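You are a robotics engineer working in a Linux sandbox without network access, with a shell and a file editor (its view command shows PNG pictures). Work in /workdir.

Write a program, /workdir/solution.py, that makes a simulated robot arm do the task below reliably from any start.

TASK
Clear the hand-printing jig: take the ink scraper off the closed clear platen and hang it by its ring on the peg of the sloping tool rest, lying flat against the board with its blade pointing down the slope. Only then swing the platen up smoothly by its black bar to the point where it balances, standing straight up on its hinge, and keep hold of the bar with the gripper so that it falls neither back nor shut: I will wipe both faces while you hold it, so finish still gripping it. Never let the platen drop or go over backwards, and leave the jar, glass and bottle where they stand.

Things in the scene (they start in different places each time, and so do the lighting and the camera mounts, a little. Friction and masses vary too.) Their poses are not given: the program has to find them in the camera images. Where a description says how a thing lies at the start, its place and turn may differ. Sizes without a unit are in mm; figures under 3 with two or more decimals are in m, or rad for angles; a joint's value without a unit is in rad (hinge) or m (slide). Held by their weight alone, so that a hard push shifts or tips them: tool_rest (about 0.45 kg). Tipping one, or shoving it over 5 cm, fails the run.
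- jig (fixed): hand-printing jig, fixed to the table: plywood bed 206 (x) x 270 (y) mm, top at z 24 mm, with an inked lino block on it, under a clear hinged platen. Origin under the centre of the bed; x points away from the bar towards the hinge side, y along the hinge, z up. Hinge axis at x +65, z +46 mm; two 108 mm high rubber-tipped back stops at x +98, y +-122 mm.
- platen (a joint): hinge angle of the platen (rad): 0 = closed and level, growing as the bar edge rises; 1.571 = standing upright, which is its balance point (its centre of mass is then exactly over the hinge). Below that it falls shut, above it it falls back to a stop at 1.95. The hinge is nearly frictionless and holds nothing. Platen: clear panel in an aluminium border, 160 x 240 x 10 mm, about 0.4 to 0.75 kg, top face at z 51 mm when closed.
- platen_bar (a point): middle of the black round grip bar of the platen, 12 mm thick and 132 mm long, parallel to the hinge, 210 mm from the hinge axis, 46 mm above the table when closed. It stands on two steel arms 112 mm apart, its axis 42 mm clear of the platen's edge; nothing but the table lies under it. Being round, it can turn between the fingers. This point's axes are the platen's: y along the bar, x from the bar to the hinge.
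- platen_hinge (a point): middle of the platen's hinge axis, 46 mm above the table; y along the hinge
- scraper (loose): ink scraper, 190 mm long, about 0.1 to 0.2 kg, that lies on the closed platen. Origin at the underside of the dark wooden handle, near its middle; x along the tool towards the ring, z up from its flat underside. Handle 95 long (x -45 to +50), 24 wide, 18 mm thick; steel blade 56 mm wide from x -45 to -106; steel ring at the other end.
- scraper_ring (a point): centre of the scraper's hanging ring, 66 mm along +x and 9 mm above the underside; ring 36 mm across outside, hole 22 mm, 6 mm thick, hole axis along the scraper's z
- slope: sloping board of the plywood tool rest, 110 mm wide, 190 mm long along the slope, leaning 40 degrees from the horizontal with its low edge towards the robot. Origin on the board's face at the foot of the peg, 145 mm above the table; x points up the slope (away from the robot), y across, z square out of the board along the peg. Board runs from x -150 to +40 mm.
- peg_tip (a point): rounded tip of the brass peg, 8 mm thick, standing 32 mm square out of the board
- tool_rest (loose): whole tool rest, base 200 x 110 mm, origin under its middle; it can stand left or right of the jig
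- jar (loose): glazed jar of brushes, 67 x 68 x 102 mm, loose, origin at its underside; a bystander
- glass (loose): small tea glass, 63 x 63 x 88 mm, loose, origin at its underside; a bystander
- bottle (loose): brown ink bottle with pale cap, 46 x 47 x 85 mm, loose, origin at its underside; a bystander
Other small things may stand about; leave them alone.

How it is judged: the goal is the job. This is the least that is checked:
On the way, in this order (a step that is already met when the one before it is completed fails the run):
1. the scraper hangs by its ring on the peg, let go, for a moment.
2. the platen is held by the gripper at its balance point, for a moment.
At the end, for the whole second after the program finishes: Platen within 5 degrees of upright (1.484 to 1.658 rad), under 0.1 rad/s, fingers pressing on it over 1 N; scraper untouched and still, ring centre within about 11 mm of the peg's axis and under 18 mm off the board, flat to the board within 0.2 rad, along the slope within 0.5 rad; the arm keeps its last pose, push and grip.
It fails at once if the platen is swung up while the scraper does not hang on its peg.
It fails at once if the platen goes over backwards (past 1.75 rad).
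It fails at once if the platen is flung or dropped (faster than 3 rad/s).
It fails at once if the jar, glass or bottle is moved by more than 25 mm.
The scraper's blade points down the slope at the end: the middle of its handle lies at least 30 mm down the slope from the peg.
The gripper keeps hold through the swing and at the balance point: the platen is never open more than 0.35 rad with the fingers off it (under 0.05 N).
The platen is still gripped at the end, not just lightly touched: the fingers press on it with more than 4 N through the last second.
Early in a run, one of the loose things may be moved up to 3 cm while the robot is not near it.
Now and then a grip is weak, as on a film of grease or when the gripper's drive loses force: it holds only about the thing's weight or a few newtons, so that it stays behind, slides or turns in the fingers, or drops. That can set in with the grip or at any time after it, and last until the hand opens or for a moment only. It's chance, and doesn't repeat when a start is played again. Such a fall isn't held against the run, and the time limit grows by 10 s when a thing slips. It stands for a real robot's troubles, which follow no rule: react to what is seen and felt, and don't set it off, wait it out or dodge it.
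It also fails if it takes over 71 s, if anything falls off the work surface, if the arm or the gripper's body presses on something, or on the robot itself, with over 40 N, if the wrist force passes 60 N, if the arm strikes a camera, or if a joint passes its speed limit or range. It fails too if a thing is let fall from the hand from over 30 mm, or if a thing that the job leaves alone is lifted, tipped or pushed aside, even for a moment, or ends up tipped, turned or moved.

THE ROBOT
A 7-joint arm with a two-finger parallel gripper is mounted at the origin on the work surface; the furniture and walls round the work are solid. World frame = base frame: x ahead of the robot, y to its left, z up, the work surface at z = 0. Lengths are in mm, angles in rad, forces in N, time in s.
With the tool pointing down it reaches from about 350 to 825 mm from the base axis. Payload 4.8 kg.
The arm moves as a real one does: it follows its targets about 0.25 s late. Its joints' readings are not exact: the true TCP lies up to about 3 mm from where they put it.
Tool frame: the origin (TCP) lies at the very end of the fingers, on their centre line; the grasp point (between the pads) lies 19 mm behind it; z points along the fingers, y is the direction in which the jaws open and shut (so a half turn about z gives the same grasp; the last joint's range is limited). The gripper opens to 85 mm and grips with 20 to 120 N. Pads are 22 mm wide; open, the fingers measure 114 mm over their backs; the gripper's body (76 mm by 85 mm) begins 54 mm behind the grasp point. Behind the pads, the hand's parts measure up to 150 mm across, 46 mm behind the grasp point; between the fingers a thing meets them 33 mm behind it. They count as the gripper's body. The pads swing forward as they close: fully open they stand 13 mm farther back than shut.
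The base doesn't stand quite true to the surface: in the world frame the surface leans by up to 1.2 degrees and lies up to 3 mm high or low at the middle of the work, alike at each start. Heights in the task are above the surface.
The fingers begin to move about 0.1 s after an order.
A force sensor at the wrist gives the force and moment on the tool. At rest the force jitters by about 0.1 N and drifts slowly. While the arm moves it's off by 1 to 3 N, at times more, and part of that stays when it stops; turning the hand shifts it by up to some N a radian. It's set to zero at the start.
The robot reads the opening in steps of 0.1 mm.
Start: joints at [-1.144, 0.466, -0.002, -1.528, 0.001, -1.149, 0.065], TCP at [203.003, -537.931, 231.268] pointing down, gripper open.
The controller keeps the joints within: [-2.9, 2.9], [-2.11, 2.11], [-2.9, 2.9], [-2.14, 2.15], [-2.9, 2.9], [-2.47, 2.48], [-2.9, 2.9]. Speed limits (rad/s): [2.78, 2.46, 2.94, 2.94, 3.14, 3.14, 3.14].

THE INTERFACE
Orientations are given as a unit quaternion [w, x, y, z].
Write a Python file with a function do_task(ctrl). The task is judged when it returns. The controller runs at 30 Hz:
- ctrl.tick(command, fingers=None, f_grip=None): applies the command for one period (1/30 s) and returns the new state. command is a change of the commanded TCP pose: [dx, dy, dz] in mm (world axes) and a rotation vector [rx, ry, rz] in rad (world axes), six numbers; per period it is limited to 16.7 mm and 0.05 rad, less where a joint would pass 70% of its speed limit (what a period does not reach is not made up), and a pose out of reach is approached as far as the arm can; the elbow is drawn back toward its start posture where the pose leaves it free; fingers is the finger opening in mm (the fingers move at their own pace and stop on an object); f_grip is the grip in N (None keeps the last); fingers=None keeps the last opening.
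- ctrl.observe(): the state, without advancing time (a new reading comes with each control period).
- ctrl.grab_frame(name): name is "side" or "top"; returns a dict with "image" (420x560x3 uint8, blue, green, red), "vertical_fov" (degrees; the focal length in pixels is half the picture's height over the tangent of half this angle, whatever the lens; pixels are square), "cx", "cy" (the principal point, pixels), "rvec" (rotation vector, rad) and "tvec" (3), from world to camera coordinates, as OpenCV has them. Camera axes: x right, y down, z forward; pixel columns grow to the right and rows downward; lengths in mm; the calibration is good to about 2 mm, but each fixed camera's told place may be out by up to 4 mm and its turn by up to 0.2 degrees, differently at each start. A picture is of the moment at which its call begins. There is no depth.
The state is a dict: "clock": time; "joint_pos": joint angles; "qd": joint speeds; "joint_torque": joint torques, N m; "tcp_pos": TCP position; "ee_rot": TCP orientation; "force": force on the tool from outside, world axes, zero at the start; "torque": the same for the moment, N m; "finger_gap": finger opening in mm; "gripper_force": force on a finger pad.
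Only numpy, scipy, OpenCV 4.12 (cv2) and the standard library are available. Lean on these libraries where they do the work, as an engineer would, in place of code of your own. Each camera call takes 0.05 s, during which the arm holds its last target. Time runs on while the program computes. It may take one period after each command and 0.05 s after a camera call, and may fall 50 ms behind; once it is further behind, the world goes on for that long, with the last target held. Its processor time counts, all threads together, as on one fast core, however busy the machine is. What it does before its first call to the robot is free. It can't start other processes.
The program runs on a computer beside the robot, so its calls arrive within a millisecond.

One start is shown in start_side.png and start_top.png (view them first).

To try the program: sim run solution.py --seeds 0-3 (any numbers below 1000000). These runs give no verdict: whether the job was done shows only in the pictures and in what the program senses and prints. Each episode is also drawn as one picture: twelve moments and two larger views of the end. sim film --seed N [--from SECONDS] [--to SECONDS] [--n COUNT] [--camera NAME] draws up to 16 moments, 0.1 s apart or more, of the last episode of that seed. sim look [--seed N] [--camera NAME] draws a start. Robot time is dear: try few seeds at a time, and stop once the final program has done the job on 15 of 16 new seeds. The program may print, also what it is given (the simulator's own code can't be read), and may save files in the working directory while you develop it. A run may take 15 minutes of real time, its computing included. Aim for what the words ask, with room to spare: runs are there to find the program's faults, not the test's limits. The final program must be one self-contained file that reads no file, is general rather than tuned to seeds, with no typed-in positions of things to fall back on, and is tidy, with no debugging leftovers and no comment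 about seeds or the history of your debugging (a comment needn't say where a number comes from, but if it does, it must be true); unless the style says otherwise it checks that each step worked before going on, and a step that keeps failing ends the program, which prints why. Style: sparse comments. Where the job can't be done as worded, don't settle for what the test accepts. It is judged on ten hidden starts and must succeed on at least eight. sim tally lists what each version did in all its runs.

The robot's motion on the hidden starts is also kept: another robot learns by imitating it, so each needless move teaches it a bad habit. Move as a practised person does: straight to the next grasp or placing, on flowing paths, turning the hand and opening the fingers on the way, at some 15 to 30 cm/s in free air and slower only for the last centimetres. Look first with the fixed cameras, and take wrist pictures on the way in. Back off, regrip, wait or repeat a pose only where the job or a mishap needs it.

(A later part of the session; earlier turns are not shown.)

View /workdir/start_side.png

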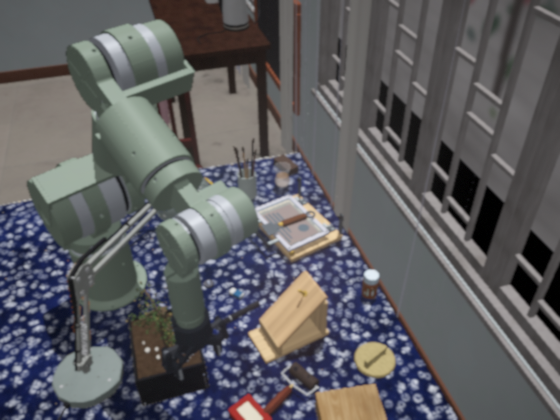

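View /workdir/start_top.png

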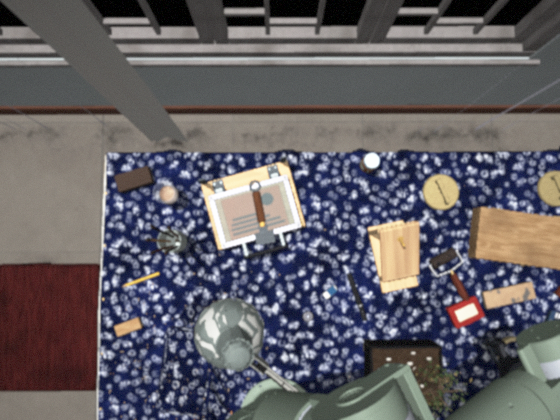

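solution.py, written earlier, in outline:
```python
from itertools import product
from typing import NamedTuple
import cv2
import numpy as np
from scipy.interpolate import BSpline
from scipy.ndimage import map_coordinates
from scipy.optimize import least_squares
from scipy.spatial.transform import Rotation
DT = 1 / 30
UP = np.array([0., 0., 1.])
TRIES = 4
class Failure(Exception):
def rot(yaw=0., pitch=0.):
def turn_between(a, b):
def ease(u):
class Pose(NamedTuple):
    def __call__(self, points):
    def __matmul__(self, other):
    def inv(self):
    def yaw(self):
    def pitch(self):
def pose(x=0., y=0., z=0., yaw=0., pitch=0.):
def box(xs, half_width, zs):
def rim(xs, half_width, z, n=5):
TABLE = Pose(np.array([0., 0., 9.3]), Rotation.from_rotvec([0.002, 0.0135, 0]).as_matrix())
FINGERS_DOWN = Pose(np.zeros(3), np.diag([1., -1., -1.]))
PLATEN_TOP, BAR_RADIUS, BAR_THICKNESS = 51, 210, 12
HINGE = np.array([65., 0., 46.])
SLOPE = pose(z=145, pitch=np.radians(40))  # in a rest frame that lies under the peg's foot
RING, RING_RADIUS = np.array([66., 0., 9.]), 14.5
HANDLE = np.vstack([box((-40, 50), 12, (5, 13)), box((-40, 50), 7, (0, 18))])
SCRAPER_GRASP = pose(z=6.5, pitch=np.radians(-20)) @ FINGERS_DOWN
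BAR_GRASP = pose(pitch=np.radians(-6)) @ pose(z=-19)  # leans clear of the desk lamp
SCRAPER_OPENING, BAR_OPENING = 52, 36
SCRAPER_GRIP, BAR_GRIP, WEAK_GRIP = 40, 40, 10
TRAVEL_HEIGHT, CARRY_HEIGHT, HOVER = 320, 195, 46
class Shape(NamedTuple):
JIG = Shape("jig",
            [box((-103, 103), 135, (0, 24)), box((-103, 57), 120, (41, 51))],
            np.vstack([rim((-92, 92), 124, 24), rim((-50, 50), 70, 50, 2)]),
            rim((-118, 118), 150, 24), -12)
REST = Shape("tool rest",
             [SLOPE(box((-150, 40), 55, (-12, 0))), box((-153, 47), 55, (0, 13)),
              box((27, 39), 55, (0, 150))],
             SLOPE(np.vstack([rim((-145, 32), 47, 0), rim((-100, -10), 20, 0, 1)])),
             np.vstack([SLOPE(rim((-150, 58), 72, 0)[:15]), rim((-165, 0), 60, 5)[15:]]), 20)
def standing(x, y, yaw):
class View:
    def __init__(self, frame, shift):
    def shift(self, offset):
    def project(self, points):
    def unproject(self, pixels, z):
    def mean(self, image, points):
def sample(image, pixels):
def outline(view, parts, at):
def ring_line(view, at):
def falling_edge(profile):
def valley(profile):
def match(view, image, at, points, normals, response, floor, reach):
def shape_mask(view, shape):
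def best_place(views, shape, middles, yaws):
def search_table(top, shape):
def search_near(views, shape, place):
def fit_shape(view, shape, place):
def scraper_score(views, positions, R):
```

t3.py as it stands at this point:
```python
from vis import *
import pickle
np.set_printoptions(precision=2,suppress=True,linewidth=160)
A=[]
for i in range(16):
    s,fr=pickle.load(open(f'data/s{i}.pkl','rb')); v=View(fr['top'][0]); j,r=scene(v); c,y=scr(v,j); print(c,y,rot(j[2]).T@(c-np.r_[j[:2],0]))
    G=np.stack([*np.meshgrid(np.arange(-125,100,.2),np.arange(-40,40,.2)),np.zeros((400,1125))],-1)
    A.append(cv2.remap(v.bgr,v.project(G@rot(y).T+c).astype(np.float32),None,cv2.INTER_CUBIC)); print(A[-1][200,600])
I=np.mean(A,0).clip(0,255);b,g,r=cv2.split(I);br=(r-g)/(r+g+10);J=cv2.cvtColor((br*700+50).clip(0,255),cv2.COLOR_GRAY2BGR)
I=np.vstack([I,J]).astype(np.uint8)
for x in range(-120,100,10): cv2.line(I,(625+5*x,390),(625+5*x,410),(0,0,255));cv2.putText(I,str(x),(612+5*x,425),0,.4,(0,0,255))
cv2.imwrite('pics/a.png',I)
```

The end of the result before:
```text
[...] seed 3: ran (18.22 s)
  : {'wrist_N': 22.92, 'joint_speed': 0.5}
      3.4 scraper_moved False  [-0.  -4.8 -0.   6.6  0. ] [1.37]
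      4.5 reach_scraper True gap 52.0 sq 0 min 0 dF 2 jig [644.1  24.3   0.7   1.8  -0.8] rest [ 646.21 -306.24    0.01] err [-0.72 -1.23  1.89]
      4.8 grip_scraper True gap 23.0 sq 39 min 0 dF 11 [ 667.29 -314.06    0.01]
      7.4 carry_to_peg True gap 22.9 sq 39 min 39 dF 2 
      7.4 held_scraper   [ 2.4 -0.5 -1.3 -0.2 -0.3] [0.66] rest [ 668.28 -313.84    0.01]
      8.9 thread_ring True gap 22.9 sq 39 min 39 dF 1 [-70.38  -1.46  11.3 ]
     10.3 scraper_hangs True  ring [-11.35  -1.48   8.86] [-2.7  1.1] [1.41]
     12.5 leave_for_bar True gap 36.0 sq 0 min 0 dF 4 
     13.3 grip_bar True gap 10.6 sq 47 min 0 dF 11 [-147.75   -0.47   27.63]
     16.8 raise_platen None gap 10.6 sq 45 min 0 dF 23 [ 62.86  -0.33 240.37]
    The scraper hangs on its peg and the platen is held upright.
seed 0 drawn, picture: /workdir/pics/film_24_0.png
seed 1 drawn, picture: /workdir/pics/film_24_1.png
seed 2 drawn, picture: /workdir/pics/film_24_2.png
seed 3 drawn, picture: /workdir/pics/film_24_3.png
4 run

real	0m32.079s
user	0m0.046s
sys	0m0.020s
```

```bash
cd /workdir; cat > ov.py <<'E'
import sys,pickle
from solution import *
rows=[]
for sd in sys.argv[1:]:
    log,fr,ev,fits,jig,sh=pickle.load(open(f'data/run{sd}.pkl','rb')); ims=[]
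    last={n:(c,p) for n,c,p in fits}
    for n,(cams,p) in last.items():
        P=Pose(*p); F=fr[n-len(cams):n] if n>2 else fr[:1]
        for (s,name,f),c in zip(F,cams):
            v=View(f,(0,0)); v.camera=Pose(*c); cc=v.project(P([15,0,9])).round()
            im=cv2.resize(cv2.getRectSubPix(f['image'],(71,71),tuple(cc)),None,fx=4,fy=4,interpolation=cv2.INTER_CUBIC)
            for q in np.vstack([outline(v,[HANDLE],P)[0],ring_line(v,P)[0]]):
                x,y=((v.project(P(q))-cc+35.5)*4).astype(int); cv2.circle(im,(int(x),int(y)),1,(0,255,0),-1)
            cv2.putText(im,f"{sd} {name} {s['clock'] if s else 0:.1f}",(3,14),0,.5,(0,0,255),2); ims.append(im)
    while len(ims)%7: ims.append(0*ims[0])
    rows+=[np.hstack(ims[i:i+7]) for i in range(0,len(ims),7)]
cv2.imwrite('pics/a.png',np.vstack(rows))
E
cat > tr.py <<'E'
import sys,pickle
from solution import *
np.set_printoptions(precision=1,suppress=True,linewidth=200)
sd,a,b,st=sys.argv[1],float(sys.argv[2]),float(sys.argv[3]),int(sys.argv[4])
log,fr,ev,fits,jig,sh=pickle.load(open(f'data/run{sd}.pkl','rb')); J=Pose(*jig).inv()
c=log[0][0]['tcp_pos']+np.cumsum([l[1][:3] for l in log],0)
I=[i for i,l in enumerate(log) if a<=l[0]['clock']<=b]; f0=log[I[0]][0]['force']
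for i in I[::st]:
    s=log[i][0]; print(f"{s['clock']:.2f}",J(c[i]),J(s['tcp_pos']),J.R@(s['force']-f0),f"{s['finger_gap']:.1f} {s['gripper_force']:.1f}",None if log[i][2] is None else round(log[i][2],1))
E
python3 ov.py 0 1 2 3; python3 tr.py 1 12.8 14 1; python3 tr.py 1 13 18 3; python3 tr.py 2 7.5 9 2; python3 tr.py 0 3.2 6 2
```

View /workdir/pics/a.png

View /workdir/pics/film_24_0.png

```text
12.81 [-147.    -0.    27.1] [-145.    -0.4   34.7] [0. 0. 0.] 36.0 0.0 None
12.84 [-147.    -0.    27.1] [-145.4   -0.6   33.1] [0.3 0.  0.3] 36.0 0.0 None
12.88 [-147.    -0.    27.1] [-145.7   -0.9   31.9] [ 0.3 -0.1 -0.1] 36.0 0.0 None
12.91 [-147.    -0.    27.1] [-146.    -1.1   30.9] [ 0.4 -0.1  0.1] 36.0 0.0 None
12.94 [-147.    -0.    27.1] [-146.1   -1.3   30.2] [0.4 0.  0.3] 36.0 0.0 None
12.97 [-147.    -0.    27.1] [-146.2   -1.5   29.7] [ 0.3 -0.2  0.3] 36.0 0.0 None
13.01 [-147.    -0.    27.1] [-146.3   -1.7   29.3] [ 0.  -0.5  0.4] 36.0 0.0 None
13.04 [-147.    -0.    27.1] [-146.3   -1.8   29.1] [ 0.1 -0.4  0.6] 36.0 0.0 None
13.07 [-147.    -0.    27.1] [-146.4   -1.6   29. ] [0.1 0.  0.3] 36.0 0.0 None
13.11 [-147.    -0.    27.1] [-146.5   -1.3   28.9] [0.  0.1 0.4] 36.0 0.0 None
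13.14 [-147.    -0.    27.1] [-146.7   -1.1   28.9] [0.1 0.  0.6] 36.0 0.0 36.0
13.18 [-147.    -0.    27.1] [-146.8   -1.    28.8] [ 0.1 -0.1  0.4] 36.0 0.0 34.5
13.21 [-147.    -0.    27.1] [-147.    -0.9   28.8] [ 0.1 -0.2  0.7] 36.0 0.0 33.0
13.24 [-147.    -0.    27.1] [-147.2   -0.9   28.7] [ 0.3 -0.2  0.4] 36.0 0.0 31.5
13.28 [-147.    -0.    27.1] [-147.4   -0.8   28.6] [ 0.2 -0.1  0.4] 34.6 0.0 30.0
13.31 [-147.    -0.    27.1] [-147.7   -0.7   28.4] [0.4 0.  0.3] 33.1 0.0 28.5
13.34 [-147.    -0.    27.1] [-148.    -0.7   28.2] [ 0.4 -0.1  0.3] 31.6 0.0 27.0
13.38 [-147.    -0.    27.1] [-148.3   -0.6   28. ] [0.2 0.1 0.4] 30.1 0.0 25.5
13.41 [-147.    -0.    27.1] [-148.6   -0.6   27.8] [ 0.1 -0.4  0.1] 28.6 0.0 24.0
13.44 [-147.    -0.    27.1] [-148.9   -0.5   27.6] [-0.1 -0.4  0.3] 27.1 0.0 22.5
13.47 [-147.    -0.    27.1] [-149.2   -0.5   27.3] [-0.  -0.3  0.5] 25.6 0.0 21.0
13.51 [-147.    -0.    27.1] [-149.5   -0.4   27.2] [ 0.1 -0.1  0.5] 24.2 0.0 19.5
13.54 [-147.    -0.    27.1] [-149.8   -0.4   27. ] [ 0.1 -0.1  0.4] 22.7 0.0 18.0
13.57 [-147.    -0.    27.1] [-150.    -0.4   26.8] [ 0.1 -0.2  0.3] 21.2 0.0 16.5
13.61 [-147.    -0.    27.1] [-150.2   -0.4   26.7] [ 0.3 -0.3  0.2] 19.7 0.0 15.0
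13.64 [-147.    -0.    27.1] [-149.9   -0.4   26.7] [ 9.4 -0.4  0.6] 18.3 4.5 13.5
13.68 [-143.4   -0.    26.7] [-149.1   -0.4   26.8] [ 8.  -0.5 -2.7] 16.8 4.3 18.3
13.71 [-143.4   -0.    26.7] [-148.4   -0.3   26.9] [10.2 -1.2 -2.5] 15.3 5.4 16.8
13.74 [-143.4   -0.    26.7] [-147.7   -0.3   27.1] [12.6 -1.3 -2.1] 13.8 6.5 16.0
13.78 [-143.4   -0.    26.7] [-147.3   -0.3   27.2] [ 0.8 -0.3  0.2] 17.1 0.0 15.2
13.81 [-143.4   -0.    26.7] [-146.9   -0.4   27.2] [ 0.2 -0.3 -0.1] 16.8 0.0 14.4
13.84 [-143.4   -0.    26.7] [-146.4   -0.4   27.1] [ 0.1 -0.1 -0.2] 16.1 0.0 13.6
13.88 [-143.4   -0.    26.7] [-145.8   -0.4   27. ] [ 0.2 -0.3  0.2] 15.3 0.0 12.8
13.91 [-143.4   -0.    26.7] [-145.1   -0.5   26.9] [-2.3 -0.1  1.2] 14.5 1.9 12.0
13.94 [-143.4   -0.    26.7] [-145.4   -0.5   26.8] [-8.2  0.5  7.3] 13.8 4.7 0
13.97 [-143.4   -0.    26.7] [-145.8   -0.5   26.7] [-10.7   1.4  11.9] 13.0 6.2 0
13.01 [-147.    -0.    27.1] [-146.3   -1.7   29.3] [0. 0. 0.] 36.0 0.0 None
13.11 [-147.    -0.    27.1] [-146.5   -1.3   28.9] [-0.   0.7 -0. ] 36.0 0.0 None
13.21 [-147.    -0.    27.1] [-147.    -0.9   28.8] [0.  0.3 0.3] 36.0 0.0 33.0
13.31 [-147.    -0.    27.1] [-147.7   -0.7   28.4] [ 0.3  0.6 -0.1] 33.1 0.0 28.5
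13.41 [-147.    -0.    27.1] [-148.6   -0.6   27.8] [ 0.1  0.1 -0.3] 28.6 0.0 24.0
13.51 [-147.    -0.    27.1] [-149.5   -0.4   27.2] [0.  0.5 0.1] 24.2 0.0 19.5
13.61 [-147.    -0.    27.1] [-150.2   -0.4   26.7] [ 0.2  0.2 -0.2] 19.7 0.0 15.0
13.71 [-143.4   -0.    26.7] [-148.4   -0.3   26.9] [10.2 -0.7 -2.9] 15.3 5.4 16.8
13.81 [-143.4   -0.    26.7] [-146.9   -0.4   27.2] [ 0.1  0.2 -0.5] 16.8 0.0 14.4
13.91 [-143.4   -0.    26.7] [-145.1   -0.5   26.9] [-2.3  0.5  0.8] 14.5 1.9 12.0
14.01 [-143.4   -0.    26.7] [-146.1   -0.5   26.6] [-14.5   2.7  16.2] 12.3 8.4 0
14.11 [-143.6   -0.    27.1] [-146.4   -0.5   26.6] [-16.9   5.1  30.6] 10.8 41.7 None
14.21 [-143.9   -0.    29.3] [-146.4   -0.5   26.7] [-15.4   3.3  18.1] 10.8 40.3 None
14.31 [-144.1   -0.    33.1] [-146.4   -0.5   26.8] [-13.2   1.5   3.2] 10.8 38.9 None
14.41 [-144.1   -0.    38.5] [-146.5   -0.5   27.3] [-3.7  0.3 -3.4] 10.8 39.0 None
14.51 [-143.6   -0.    45.4] [-146.6   -0.5   28.7] [ 2.2 -0.4 -4.3] 10.8 39.2 None
14.61 [-142.7   -0.    53.5] [-146.6   -0.5   33.4] [-0.1 -0.6 -4.5] 10.8 39.1 None
14.71 [-141.3   -0.    62.9] [-146.1   -0.4   41.3] [-5.9  0.2 -4.2] 10.8 39.0 None
14.81 [-139.3   -0.    73.2] [-145.2   -0.4   50.8] [-10.2   0.6  -4.5] 10.8 38.9 None
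14.91 [-136.6   -0.    84.4] [-143.8   -0.4   60.5] [-11.5   0.7  -3.4] 10.8 38.9 None
15.01 [-133.    -0.    96.3] [-142.    -0.3   70.4] [-11.7   0.2  -1.7] 10.8 39.0 None
15.11 [-128.4   -0.   108.7] [-139.6   -0.3   80.9] [-11.5  -1.   -2.1] 10.8 39.0 None
15.21 [-122.7   -0.   121.3] [-136.4   -0.2   92.3] [-12.  -3.  -2.] 10.8 39.0 None
15.31 [-116.   -0.  134.] [-132.2   -0.1  104.4] [-11.9  -6.4  -1.3] 10.8 39.0 None
15.41 [-108.1   -0.   146.5] [-126.9   -0.1  117.1] [-10.3  -9.5   1. ] 10.8 39.0 None
15.51 [-99.2  -0.  158.7] [-120.6   -0.   129.9] [ -9.5 -10.1  -0.2] 10.8 39.0 None
15.61 [-89.3  -0.  170.3] [-113.2    0.   142.7] [-10.  -14.    0.9] 10.7 39.1 None
15.71 [-78.6  -0.  181.2] [-105.     0.1  155. ] [-11.9 -17.6   3.3] 10.7 39.1 None
15.81 [-67.2  -0.  191.3] [-95.5   0.  167.2] [-11.8 -17.5   2.5] 10.7 38.9 None
15.91 [-55.2  -0.  200.3] [-83.8   0.  180.3] [ -1.8 -19.   -3. ] 10.7 38.9 None
16.01 [-42.7  -0.  208.2] [-70.6   0.  192.7] [  9.3 -20.5 -17.7] 10.7 38.8 None
16.11 [-29.9  -0.  214.7] [-58.2   0.1 202.6] [  8.8 -22.1 -19.3] 10.7 38.8 None
16.21 [-17.2  -0.  220.2] [-46.9   0.1 210.5] [  2.1 -20.4 -14. ] 10.6 39.1 None
16.31 [ -4.8  -0.  224.8] [-35.5   0.  217.3] [ -1.9 -18.1  -2.4] 10.6 40.0 None
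16.41 [  7.   -0.  228.6] [-23.5  -0.1 223.6] [ -6.4 -18.2   4.9] 10.6 40.5 None
16.51 [ 18.2  -0.  231.5] [-10.7   0.  229. ] [ -4.9 -18.8   4.3] 10.6 40.5 None
16.61 [ 28.6  -0.  233.6] [  1.1   0.  233.4] [ -3.9 -17.7  -0.5] 10.6 39.5 None
16.71 [ 37.9  -0.  235.1] [ 12.5   0.  236.7] [ -5.4 -17.2   5.4] 10.6 40.1 None
16.81 [ 46.  -0. 236.] [ 23.3   0.1 239.1] [ -2.4 -17.   -1.4] 10.6 39.5 None
16.91 [ 52.9  -0.  236.5] [ 33.    0.1 240.8] [ -2.2 -18.4  -1.2] 10.6 39.6 None
17.01 [ 58.3  -0.  236.8] [ 41.6   0.2 242. ] [ -2.4 -18.1  -0.7] 10.6 39.5 None
17.11 [ 62.1  -0.  236.9] [ 49.    0.2 242.7] [ -2.4 -17.   -1.6] 10.6 39.3 None
17.21 [ 64.2  -0.  237. ] [ 55.    0.2 243. ] [ -3.  -16.9   4.4] 10.6 40.0 None
17.31 [ 64.6  -0.  237. ] [ 59.5   0.2 243.2] [ -1.7 -17.3   3.5] 10.6 39.9 None
17.41 [ 64.6  -0.  237. ] [ 62.5   0.2 243.3] [ -2.5 -18.    1.2] 10.6 39.6 None
17.51 [ 64.6  -0.  237. ] [ 63.8   0.3 243.4] [ -2.2 -17.9  -0.5] 10.6 39.4 None
7.62 [ -81.7 -330.3  142.8] [ -80.5 -329.   144.6] [0. 0. 0.] 22.9 39.1 None
7.68 [ -82.2 -330.5  141.2] [ -80.6 -329.3  144.6] [ 0.1 -0.1 -0.1] 22.9 39.1 None
7.75 [ -82.9 -331.   138.4] [ -81.1 -330.1  144.6] [-0.   0.2 -0.3] 22.9 39.1 None
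7.82 [ -83.2 -331.5  135.4] [ -81.6 -331.   144.3] [-0.3  0.2  0.2] 22.9 39.1 None
7.88 [ -83.  -332.   132.5] [ -81.6 -331.9  143.4] [-0.3 -0.3  0.2] 22.9 39.1 None
7.95 [ -81.8 -332.4  129.8] [ -81.3 -332.5  141.6] [-0.3 -0.   0.2] 22.9 39.1 None
8.02 [ -79.9 -332.8  127.5] [ -81.2 -333.   139.1] [ 0.3 -0.1  0.8] 22.9 39.1 None
8.08 [ -78.1 -333.2  125.3] [ -81.7 -333.3  135.7] [-0.2  0.6  0.5] 22.9 39.1 None
8.15 [ -76.2 -333.5  123. ] [ -82.4 -333.7  132. ] [ 0.  -0.5  0.2] 22.9 39.1 None
8.22 [ -74.3 -333.9  120.7] [ -82.9 -333.6  128.1] [-0.3 -0.3 -0.1] 22.9 39.1 None
8.28 [ -72.4 -334.3  118.4] [ -83.  -332.7  124.1] [-0.4 -0.  -0. ] 22.9 39.1 None
8.35 [ -70.6 -334.6  116. ] [ -82.5 -331.5  120.5] [-0.5  0.6 -0. ] 22.9 39.1 None
8.42 [ -68.9 -335.   113.6] [ -79.9 -331.7  118.6] [ 1.7 -0.4  3. ] 22.9 39.4 None
8.48 [ -78.3 -332.1  121. ] [ -76.4 -332.5  117.6] [ 0.6 -0.2 -0.1] 22.9 39.1 None
8.55 [ -79.1 -332.   122.4] [ -73.7 -333.3  116.6] [ 1.1 -0.1 -0.5] 22.9 39.1 None
8.62 [ -81.1 -331.8  125.7] [ -73.8 -333.5  116.1] [ 0.3 -0.2 -0.3] 22.9 39.1 None
8.68 [ -83.3 -331.6  129.4] [ -74.1 -334.4  117.3] [ 0.1  0.2 -0.7] 22.9 39.1 None
8.75 [ -85.2 -331.4  132.4] [ -74.  -335.5  120.5] [ 0.8  0.  -1. ] 22.9 39.1 None
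8.82 [ -86.6 -331.3  134.8] [ -75.5 -335.5  124.5] [ 0.6 -0.7 -0.3] 22.9 39.1 None
8.88 [ -87.8 -331.1  136.8] [ -78.5 -334.1  128.6] [-0.2  0.2 -0.4] 22.9 39.1 None
8.95 [ -88.6 -331.1  138. ] [ -81.  -333.1  132.8] [-0.5  0.2 -0.4] 22.9 39.1 None
3.20 [-11.2  27.4 229. ] [-45.8  -8.6 280.4] [0. 0. 0.] 52.0 0.0 52
3.27 [ -7.4  31.6 211.3] [-35.8   2.8 269.5] [1.1 0.3 0.8] 52.0 0.0 52
3.33 [ -5.6  33.3 192.8] [-28.4  12.4 256.9] [ 1.2 -0.2 -0.4] 52.0 0.0 52
3.40 [ -5.3  33.3 174.2] [-22.9  20.  242.2] [-0.5 -0.8  1. ] 52.0 0.0 52
3.47 [ -5.1  33.2 155.5] [-17.5  27.2 225.2] [0.4 0.  0. ] 52.0 0.0 52
3.53 [ -4.8  33.1 137.3] [-12.6  32.5 208.4] [ 0.7  0.2 -1.6] 52.0 0.0 52
3.60 [ -4.6  33.1 120.8] [ -8.   34.8 192.2] [-0.2 -0.  -1. ] 52.0 0.0 52
3.72 [ -3.   33.  120.8] [ -5.5  35.3 162.9] [-0.2 -1.  -0.6] 52.0 0.0 52
3.78 [  0.7  33.  119.5] [ -6.4  35.2 148.6] [-0.3 -1.1 -0.2] 52.0 0.0 52
3.85 [  4.1  32.9 114.6] [ -6.2  34.9 138.3] [ 0.3 -0.9 -0.5] 52.0 0.0 52
3.92 [  4.8  32.9 106.4] [ -6.1  34.1 130.8] [-0.2 -0.8 -0.9] 52.0 0.0 52
3.98 [ 5.  32.8 96.2] [ -4.8  33.5 124.8] [-1.1 -0.8  0.4] 52.0 0.0 52
4.05 [ 5.1 32.8 87.3] [ -0.9  33.  119. ] [ 0.  -1.1  0.5] 52.0 0.0 52
4.12 [ 5.2 32.8 80. ] [  2.8  32.6 111.8] [ 0.5 -2.   0.6] 52.0 0.0 52
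4.18 [ 5.2 32.7 74.2] [  5.3  32.5 103.6] [-0.  -2.4  0.1] 52.0 0.0 52
4.25 [ 5.3 32.7 69.4] [ 7.5 32.8 95.6] [-0.1 -2.   0.4] 52.0 0.0 52
4.32 [ 5.4 32.7 65.6] [ 8.5 33.  88. ] [ 0.1 -1.4 -0.1] 52.0 0.0 52
4.38 [ 5.4 32.7 62.5] [ 7.7 33.  80.8] [-1.  -0.8 -0.3] 52.0 0.0 52
4.45 [ 5.4 32.7 59.9] [ 6.6 32.5 74.7] [ 0.  -1.2 -0.7] 52.0 0.0 52
4.52 [ 5.5 32.7 57.9] [ 6.1 31.7 70. ] [-0.4 -1.6 -0.6] 52.0 0.0 52
4.58 [ 5.5 32.7 57.5] [ 6.3 30.6 66.5] [-0.1 -1.7 -0.2] 52.0 0.0 None
4.65 [ 5.5 32.7 57.5] [ 6.4 29.7 63.8] [ 0.1 -2.  -0.1] 52.0 0.0 None
4.72 [ 5.5 32.7 57.5] [ 5.5 30.3 61.4] [-0.4 -1.8  0.1] 52.0 0.0 None
4.78 [ 5.5 32.7 57.5] [ 4.4 30.9 59.6] [-0.5 -1.8 -0.3] 52.0 0.0 None
4.85 [ 5.5 32.7 57.5] [ 3.4 31.2 58.5] [-0.2 -2.  -0.2] 52.0 0.0 None
4.92 [ 5.5 32.7 57.5] [ 2.5 31.4 57.7] [-0.2 -1.6  0. ] 52.0 0.0 None
4.98 [ 5.5 32.7 57.5] [ 2.2 31.6 57.5] [-0.3 -1.6 -0.2] 52.0 0.0 None
5.05 [ 5.5 32.7 57.5] [ 3.2 31.7 57.8] [-0.4 -1.8 -0. ] 52.0 0.0 None
5.12 [ 5.5 32.7 57.5] [ 4.3 31.9 58.2] [-0.5 -1.7 -0. ] 52.0 0.0 None
5.18 [ 5.5 32.7 57.5] [ 5.  32.  58.4] [-0.3 -2.  -0.1] 52.0 0.0 0
5.35 [ 5.5 32.7 57.5] [ 5.2 32.1 58.2] [-0.3 -1.6  0.1] 38.8 0.0 None
5.42 [ 5.5 32.7 57.5] [ 5.3 32.1 58. ] [ 0.2 -2.6  0.2] 28.8 0.9 None
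5.48 [ 5.4 32.7 58.1] [ 5.4 32.1 58.2] [-4.5 -1.6 13. ] 24.5 34.8 None
5.55 [ 5.4 32.7 60.8] [ 5.5 32.2 58.4] [-0.2 -1.8 -0.9] 24.5 35.4 None
5.62 [ 5.3 32.6 65.8] [ 5.4 32.2 58.5] [-0.5 -1.6 -1.3] 24.5 35.4 None
5.68 [ 5.  32.2 73. ] [ 5.5 32.4 58.9] [-0.2 -1.7 -1.1] 24.5 35.4 None
5.75 [ 4.5 31.4 82.4] [ 6.  32.6 59.5] [-0.3 -2.  -1.4] 24.5 35.4 None
5.82 [ 3.5 29.7 93.9] [ 5.1 32.6 61.2] [-0.  -1.8 -2. ] 24.5 35.4 None
5.88 [  1.8  26.6 107.3] [ 3.3 32.1 65.7] [-0.4 -2.2 -1.7] 24.5 35.4 None
5.95 [ -1.   21.4 122.3] [ 2.3 31.1 73.6] [ 0.6 -1.7 -1.9] 24.5 35.4 None
```

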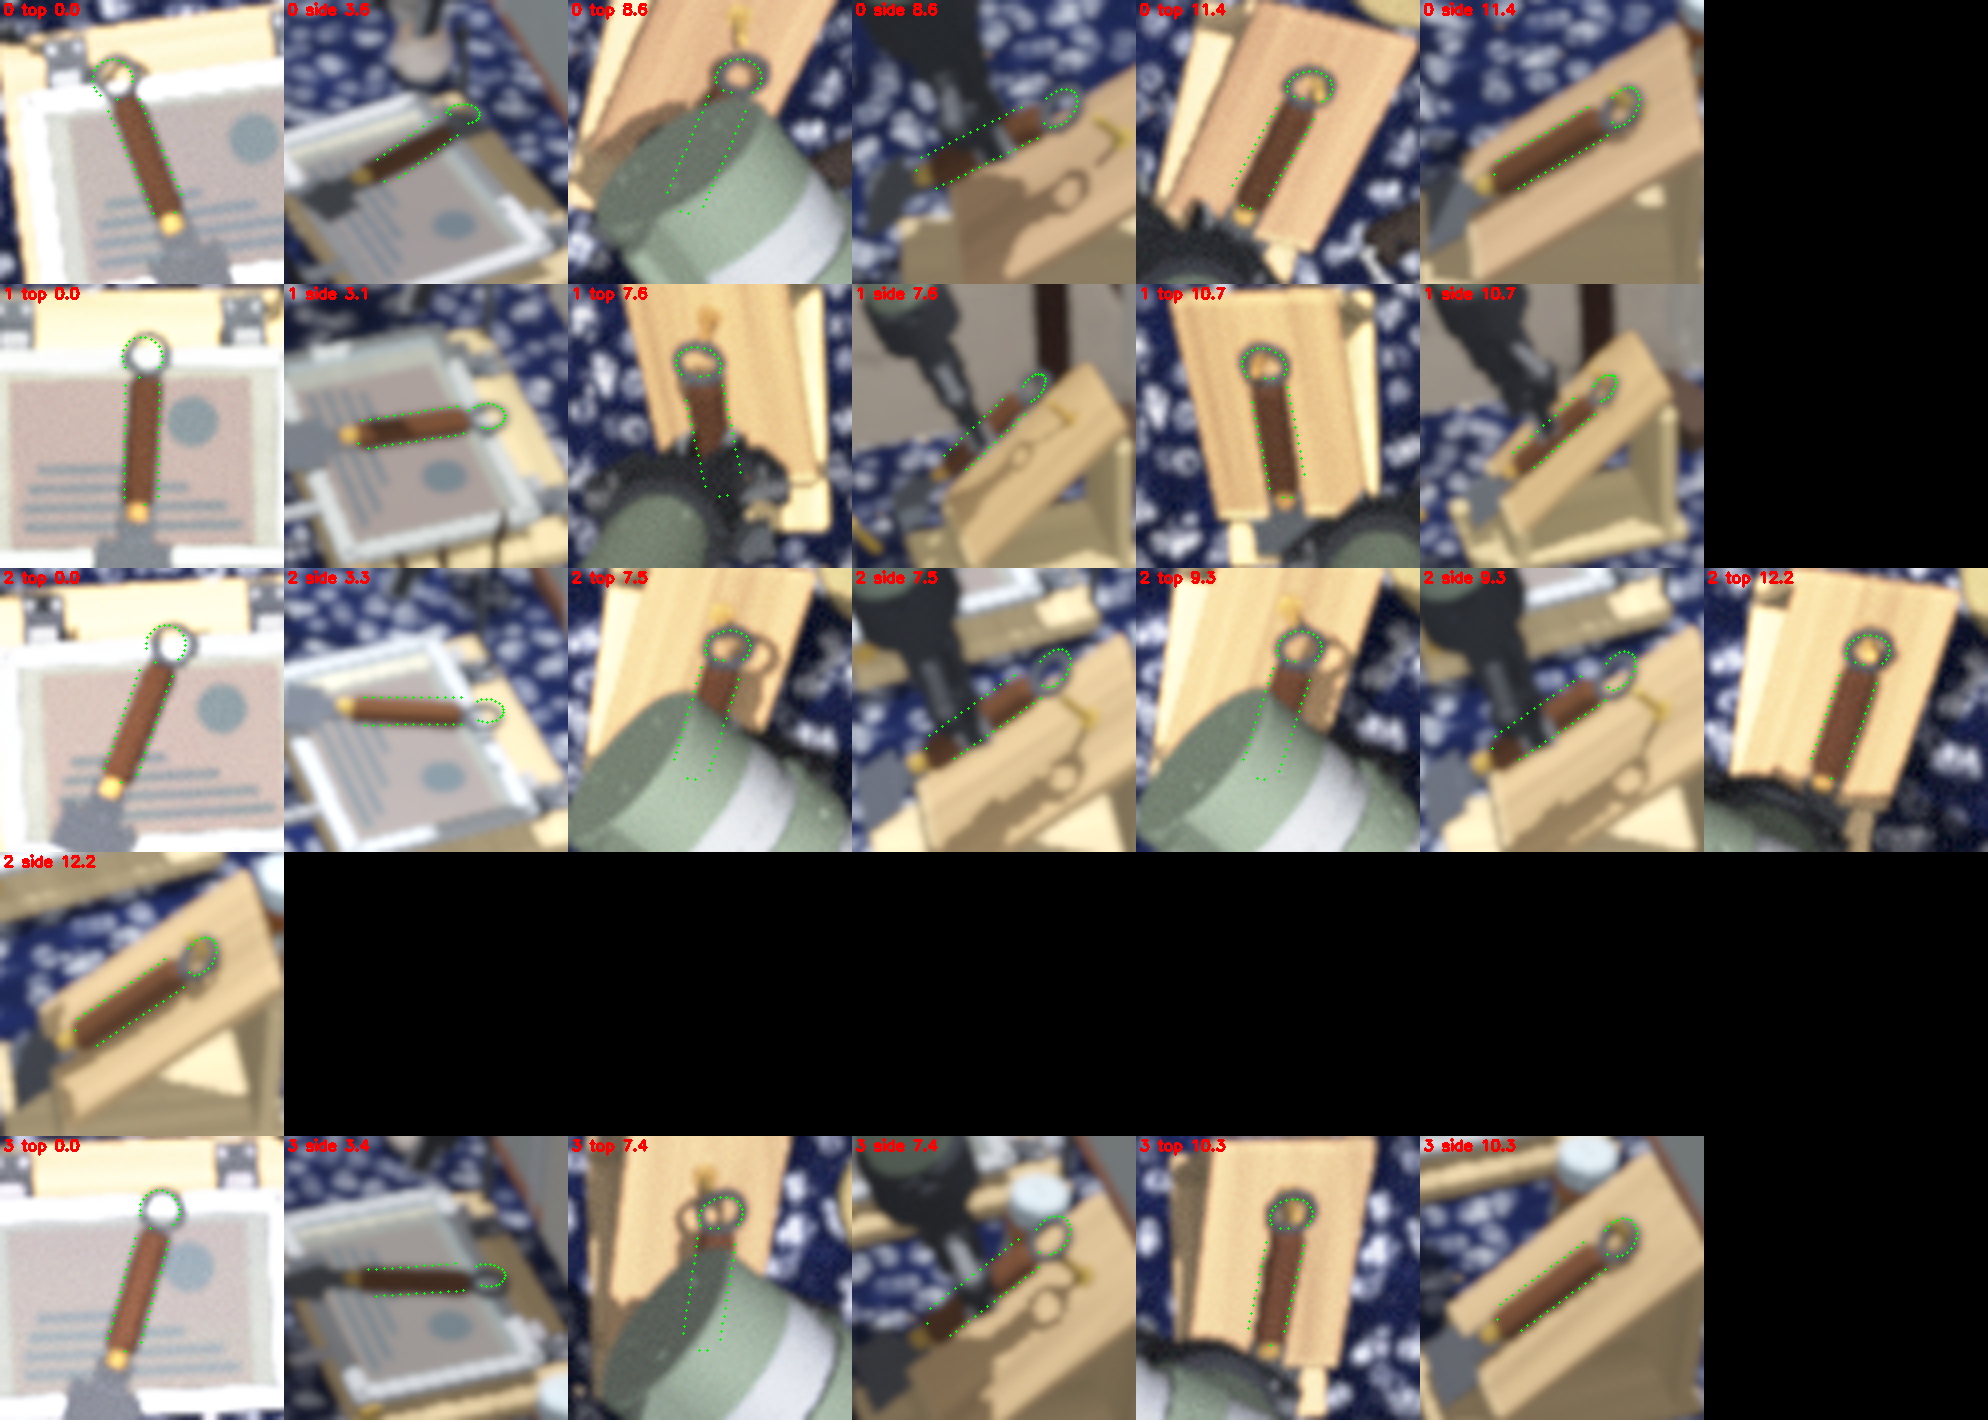

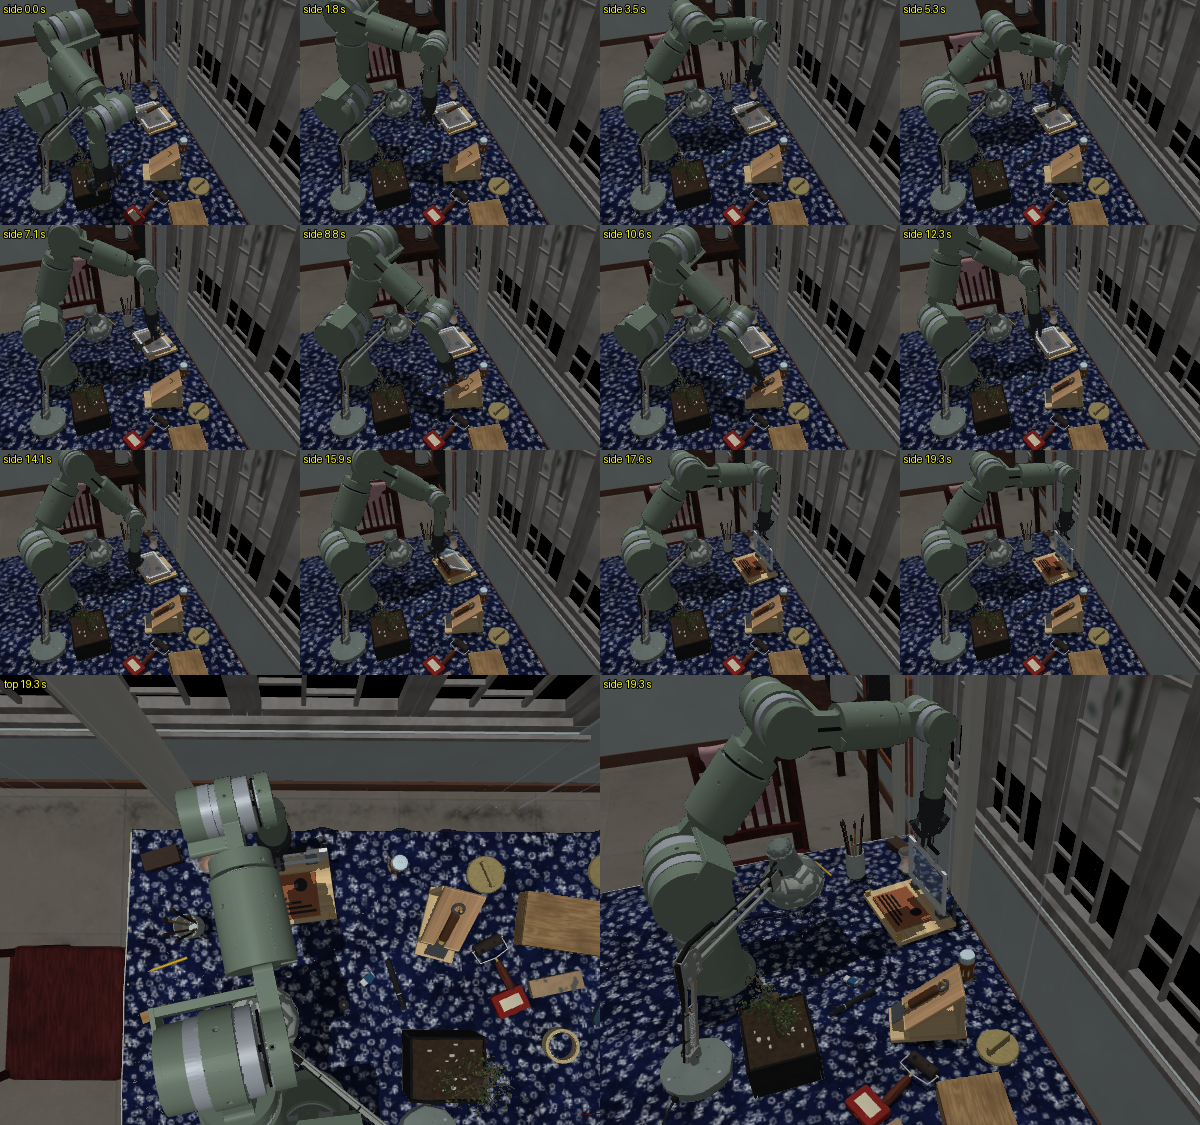

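```bash
cd /workdir; cat > t6.py <<'E'
import pickle,solution
from solution import *
np.set_printoptions(precision=2,suppress=True,linewidth=200)
for sd in range(4):
    log,fr,ev,fits,jig,sh=pickle.load(open(f'data/run{sd}.pkl','rb'))
    for n,a,b,_ in ev:
        if b-a>40:
            Q=np.array([l[0]['joint_pos'] for l in log[a:b]]);print(sd,n,'qd',np.abs([l[0]['qd'] for l in log[a:b]]).max(0),'q4min %.2f q6max %.2f'%(Q[:,3].min(),Q[:,5].max()),Q[-1])
log=pickle.load(open(f'data/run1.pkl','rb'))[0]
for l in log[-70:-35:2]: print(round(l[0]['clock'],2),l[1][:3],l[0]['joint_pos'],l[0]['qd'])
print(log[-1][0]['tcp_pos'],log[0][0]['tcp_pos']+np.sum([l[1][:3] for l in log],0))
class C:
    def __init__(s,i,k=0): s.fr=pickle.load(open(f'data/s{i}.pkl','rb'))[1]; s.k=k
    def grab_frame(s,n): return s.fr[n][s.k]
for w,h,x0,x1 in((12,9,-40,50),(11,8,-40,50),(10.5,7.5,-40,49),(10,7,-40,49),(10.5,8.5,-40,49),(10,8,-39,49)):
    a=np.arange(12)*np.pi/6
    solution.HANDLE=H=np.array([(x,w*np.cos(t),9+h*np.sin(t)) for x in(x0,x1) for t in a]); D=[];M={0:[],1:[]}
    for i in range(16):
        S=Scene(C(i)); v=S.look(); f=fit_scraper(v[1:],S.scraper@pose(4,3,0,.05),(9,9,.1,.2,.001)); d=S.scraper.inv()@f; D.append([*d.p[:2],d.yaw*57])
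        for k,P in((0,S.scraper),(1,f)):
            pts,nn=outline(v[k],[H],P); M[k].append([np.median(np.r_[match(v[k],v[k].brown,P,pts[m],nn[m],falling_edge,.04,2)(P)]) if m.any() else np.nan for m in(pts[:,0]<x0+.1,abs(pts[:,0]-5)<43,pts[:,0]>x1-.1)])
    print(w,h,np.mean(D,0),np.std(D,0),np.nanmean(M[0],0),np.nanmean(M[1],0))
E
python3 t6.py 2>&1 | grep -v -i -E "warn|ret ="
```

```text
  print(w,h,np.mean(D,0),np.std(D,0),np.nanmean(M[0],0),np.nanmean(M[1],0))
0 reach_scraper qd [0.44 0.49 0.25 0.49 0.21 0.41 0.25] q4min -1.68 q6max -1.15 [ 0.13  0.95  0.3  -1.18 -0.31 -1.42 -0.08]
0 carry_to_peg qd [0.68 0.53 0.37 0.64 0.45 0.72 0.59] q4min -1.82 q6max -0.58 [-0.61  0.46 -0.07 -1.82  0.31 -0.58 -0.65]
0 thread_ring qd [0.17 0.1  0.17 0.17 0.2  0.26 0.24] q4min -1.87 q6max -0.39 [-0.71  0.5   0.05 -1.87  0.42 -0.39 -0.78]
0 leave_for_bar qd [1.31 0.45 0.6  0.41 0.73 0.66 1.94] q4min -2.00 q6max -0.39 [ 0.32  0.7  -0.18 -1.8   0.18 -0.78  1.47]
0 raise_platen qd [0.1  0.2  0.15 0.47 0.1  0.38 0.06] q4min -1.82 q6max -0.77 [ 0.12  0.77  0.12 -0.98 -0.07 -1.51  1.65]
1 reach_scraper qd [0.4  0.43 0.25 0.35 0.14 0.39 0.24] q4min -1.58 q6max -1.15 [-0.19  0.89  0.26 -1.28 -0.19 -1.36  0.12]
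1 carry_to_peg qd [0.91 0.61 0.27 0.73 0.52 0.89 1.02] q4min -1.91 q6max -0.52 [ 0.79  0.47 -0.1  -1.91 -0.33 -0.52  0.95]
1 thread_ring qd [0.04 0.12 0.05 0.06 0.08 0.06 0.07] q4min -1.91 q6max -0.46 [ 0.8   0.58 -0.17 -1.85 -0.25 -0.46  0.85]
1 leave_for_bar qd [0.82 0.49 0.28 0.24 0.46 0.44 1.78] q4min -1.96 q6max -0.46 [-0.05  0.62  0.01 -1.92 -0.02 -0.72 -1.61]
1 raise_platen qd [0.06 0.2  0.12 0.47 0.08 0.38 0.06] q4min -1.92 q6max -0.72 [-0.1   0.72  0.13 -1.07 -0.08 -1.47 -1.55]
2 reach_scraper qd [0.42 0.44 0.22 0.38 0.09 0.4  0.3 ] q4min -1.63 q6max -1.15 [-0.14  0.88  0.3  -1.28 -0.08 -1.33  0.49]
2 carry_to_peg qd [0.59 0.54 0.3  0.67 0.38 0.89 1.  ] q4min -1.81 q6max -0.57 [-0.6   0.46  0.05 -1.81  0.2  -0.57 -0.55]
2 thread_ring qd [0.05 0.16 0.03 0.1  0.04 0.11 0.06] q4min -1.81 q6max -0.52 [-0.57  0.56  0.02 -1.77  0.22 -0.52 -0.55]
2 leave_for_bar qd [0.91 0.43 0.4  0.22 0.33 0.44 1.65] q4min -1.86 q6max -0.52 [ 0.23  0.68 -0.19 -1.84  0.19 -0.76  1.48]
2 raise_platen qd [0.11 0.19 0.15 0.46 0.09 0.39 0.05] q4min -1.87 q6max -0.74 [ 0.02  0.72  0.09 -1.06 -0.05 -1.47  1.65]
3 reach_scraper qd [0.42 0.47 0.23 0.47 0.13 0.38 0.3 ] q4min -1.61 q6max -1.15 [-0.14  0.95  0.33 -1.14 -0.14 -1.42  0.42]
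3 carry_to_peg qd [0.61 0.57 0.27 0.73 0.4  0.94 1.08] q4min -1.68 q6max -0.65 [-0.63  0.53  0.13 -1.68  0.18 -0.65 -0.67]
3 thread_ring qd [0.05 0.1  0.04 0.06 0.02 0.07 0.05] q4min -1.68 q6max -0.59 [-0.59  0.61  0.11 -1.65  0.19 -0.59 -0.66]
3 leave_for_bar qd [0.84 0.42 0.42 0.23 0.27 0.43 1.52] q4min -1.77 q6max -0.59 [ 0.23  0.73 -0.17 -1.73  0.17 -0.82  1.51]
3 raise_platen qd [0.11 0.21 0.16 0.5  0.11 0.38 0.06] q4min -1.75 q6max -0.81 [ 0.02  0.83  0.16 -0.87 -0.1  -1.57  1.68]
15.28 [ 2.31 -0.01  4.2 ] [-0.02  0.53 -0.03 -1.82  0.02 -0.91 -1.64] [-0.   -0.12 -0.    0.21 -0.   -0.33  0.  ]
15.34 [ 2.55 -0.01  4.17] [-0.02  0.52 -0.03 -1.81  0.02 -0.93 -1.64] [-0.   -0.11  0.    0.23 -0.   -0.34  0.  ]
15.41 [ 2.79 -0.01  4.1 ] [-0.02  0.51 -0.03 -1.79  0.02 -0.96 -1.63] [-0.   -0.1  -0.    0.26  0.   -0.35  0.03]
15.47 [ 3.02 -0.    4.02] [-0.02  0.51 -0.03 -1.77  0.02 -0.98 -1.63] [ 0.   -0.08  0.    0.28 -0.   -0.35  0.02]
15.54 [ 3.25 -0.    3.89] [-0.02  0.5  -0.03 -1.75  0.02 -1.   -1.63] [-0.   -0.06  0.01  0.31 -0.   -0.36  0.03]
15.61 [ 3.45 -0.    3.75] [-0.02  0.5  -0.03 -1.73  0.02 -1.03 -1.63] [-0.01 -0.04  0.03  0.33 -0.05 -0.36  0.03]
15.68 [ 3.63 -0.    3.59] [-0.02  0.5  -0.03 -1.71  0.02 -1.05 -1.63] [-0.03 -0.02  0.05  0.35 -0.04 -0.37  0.03]
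15.74 [ 3.78 -0.    3.42] [-0.02  0.5  -0.03 -1.69  0.01 -1.08 -1.62] [-0.04  0.    0.06  0.37 -0.03 -0.38  0.04]
15.81 [ 3.92 -0.    3.21] [-0.03  0.5  -0.02 -1.66  0.01 -1.1  -1.62] [-0.05  0.    0.07  0.39 -0.03 -0.35  0.04]
15.88 [ 4.05 -0.    2.97] [-0.03  0.5  -0.02 -1.64  0.01 -1.12 -1.62] [-0.05  0.    0.08  0.41 -0.04 -0.34  0.04]
15.94 [ 4.15 -0.    2.72] [-0.03  0.5  -0.01 -1.61  0.01 -1.15 -1.62] [-0.05  0.03  0.09  0.43 -0.04 -0.34  0.04]
16.01 [ 4.24 -0.    2.42] [-0.04  0.5  -0.01 -1.58  0.   -1.17 -1.61] [-0.05  0.07  0.09  0.44 -0.04 -0.3   0.05]
16.07 [4.28 0.   2.14] [-0.04  0.51  0.   -1.55 -0.   -1.19 -1.61] [-0.06  0.11  0.1   0.45 -0.05 -0.33  0.04]
16.14 [4.29 0.   1.86] [-0.04  0.52  0.01 -1.52 -0.   -1.21 -1.61] [-0.06  0.13  0.1   0.45 -0.06 -0.35  0.05]
16.21 [4.23 0.   1.66] [-0.05  0.52  0.01 -1.49 -0.01 -1.23 -1.6 ] [-0.06  0.15  0.11  0.45 -0.05 -0.32  0.05]
16.27 [4.14 0.   1.48] [-0.05  0.54  0.02 -1.46 -0.01 -1.26 -1.6 ] [-0.06  0.17  0.11  0.46 -0.06 -0.34  0.05]
16.34 [4.03 0.   1.31] [-0.06  0.55  0.03 -1.43 -0.02 -1.28 -1.6 ] [-0.06  0.17  0.12  0.46 -0.07 -0.31  0.05]
16.41 [3.9  0.   1.11] [-0.06  0.56  0.04 -1.4  -0.02 -1.3  -1.59] [-0.06  0.18  0.12  0.46 -0.07 -0.29  0.05]
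[667.21 -58.47 243.64] [667.67 -58.71 237.17]
12 9 [ 3.99 -3.61 -0.1 ] [0.16 1.16 1.67] [ nan 0.68  nan] [ nan 0.33  nan]
11 8 [ 4.02 -3.61  0.14] [0.06 1.19 0.51] [ nan 0.35  nan] [ nan 0.05  nan]
10.5 7.5 [ 4.01 -3.63  0.01] [0.05 1.2  0.39] [ nan 0.17  nan] [  nan -0.09   nan]
10 7 [ 4.02 -3.63 -0.05] [0.05 1.19 0.43] [nan  0. nan] [  nan -0.23   nan]
10.5 8.5 [ 4.03 -3.63  0.13] [0.05 1.2  0.4 ] [ nan 0.17  nan] [ nan 0.01  nan]
10 8 [ 4.03 -3.64  0.09] [0.05 1.19 0.43] [ nan 0.01  nan] [  nan -0.13   nan]
```

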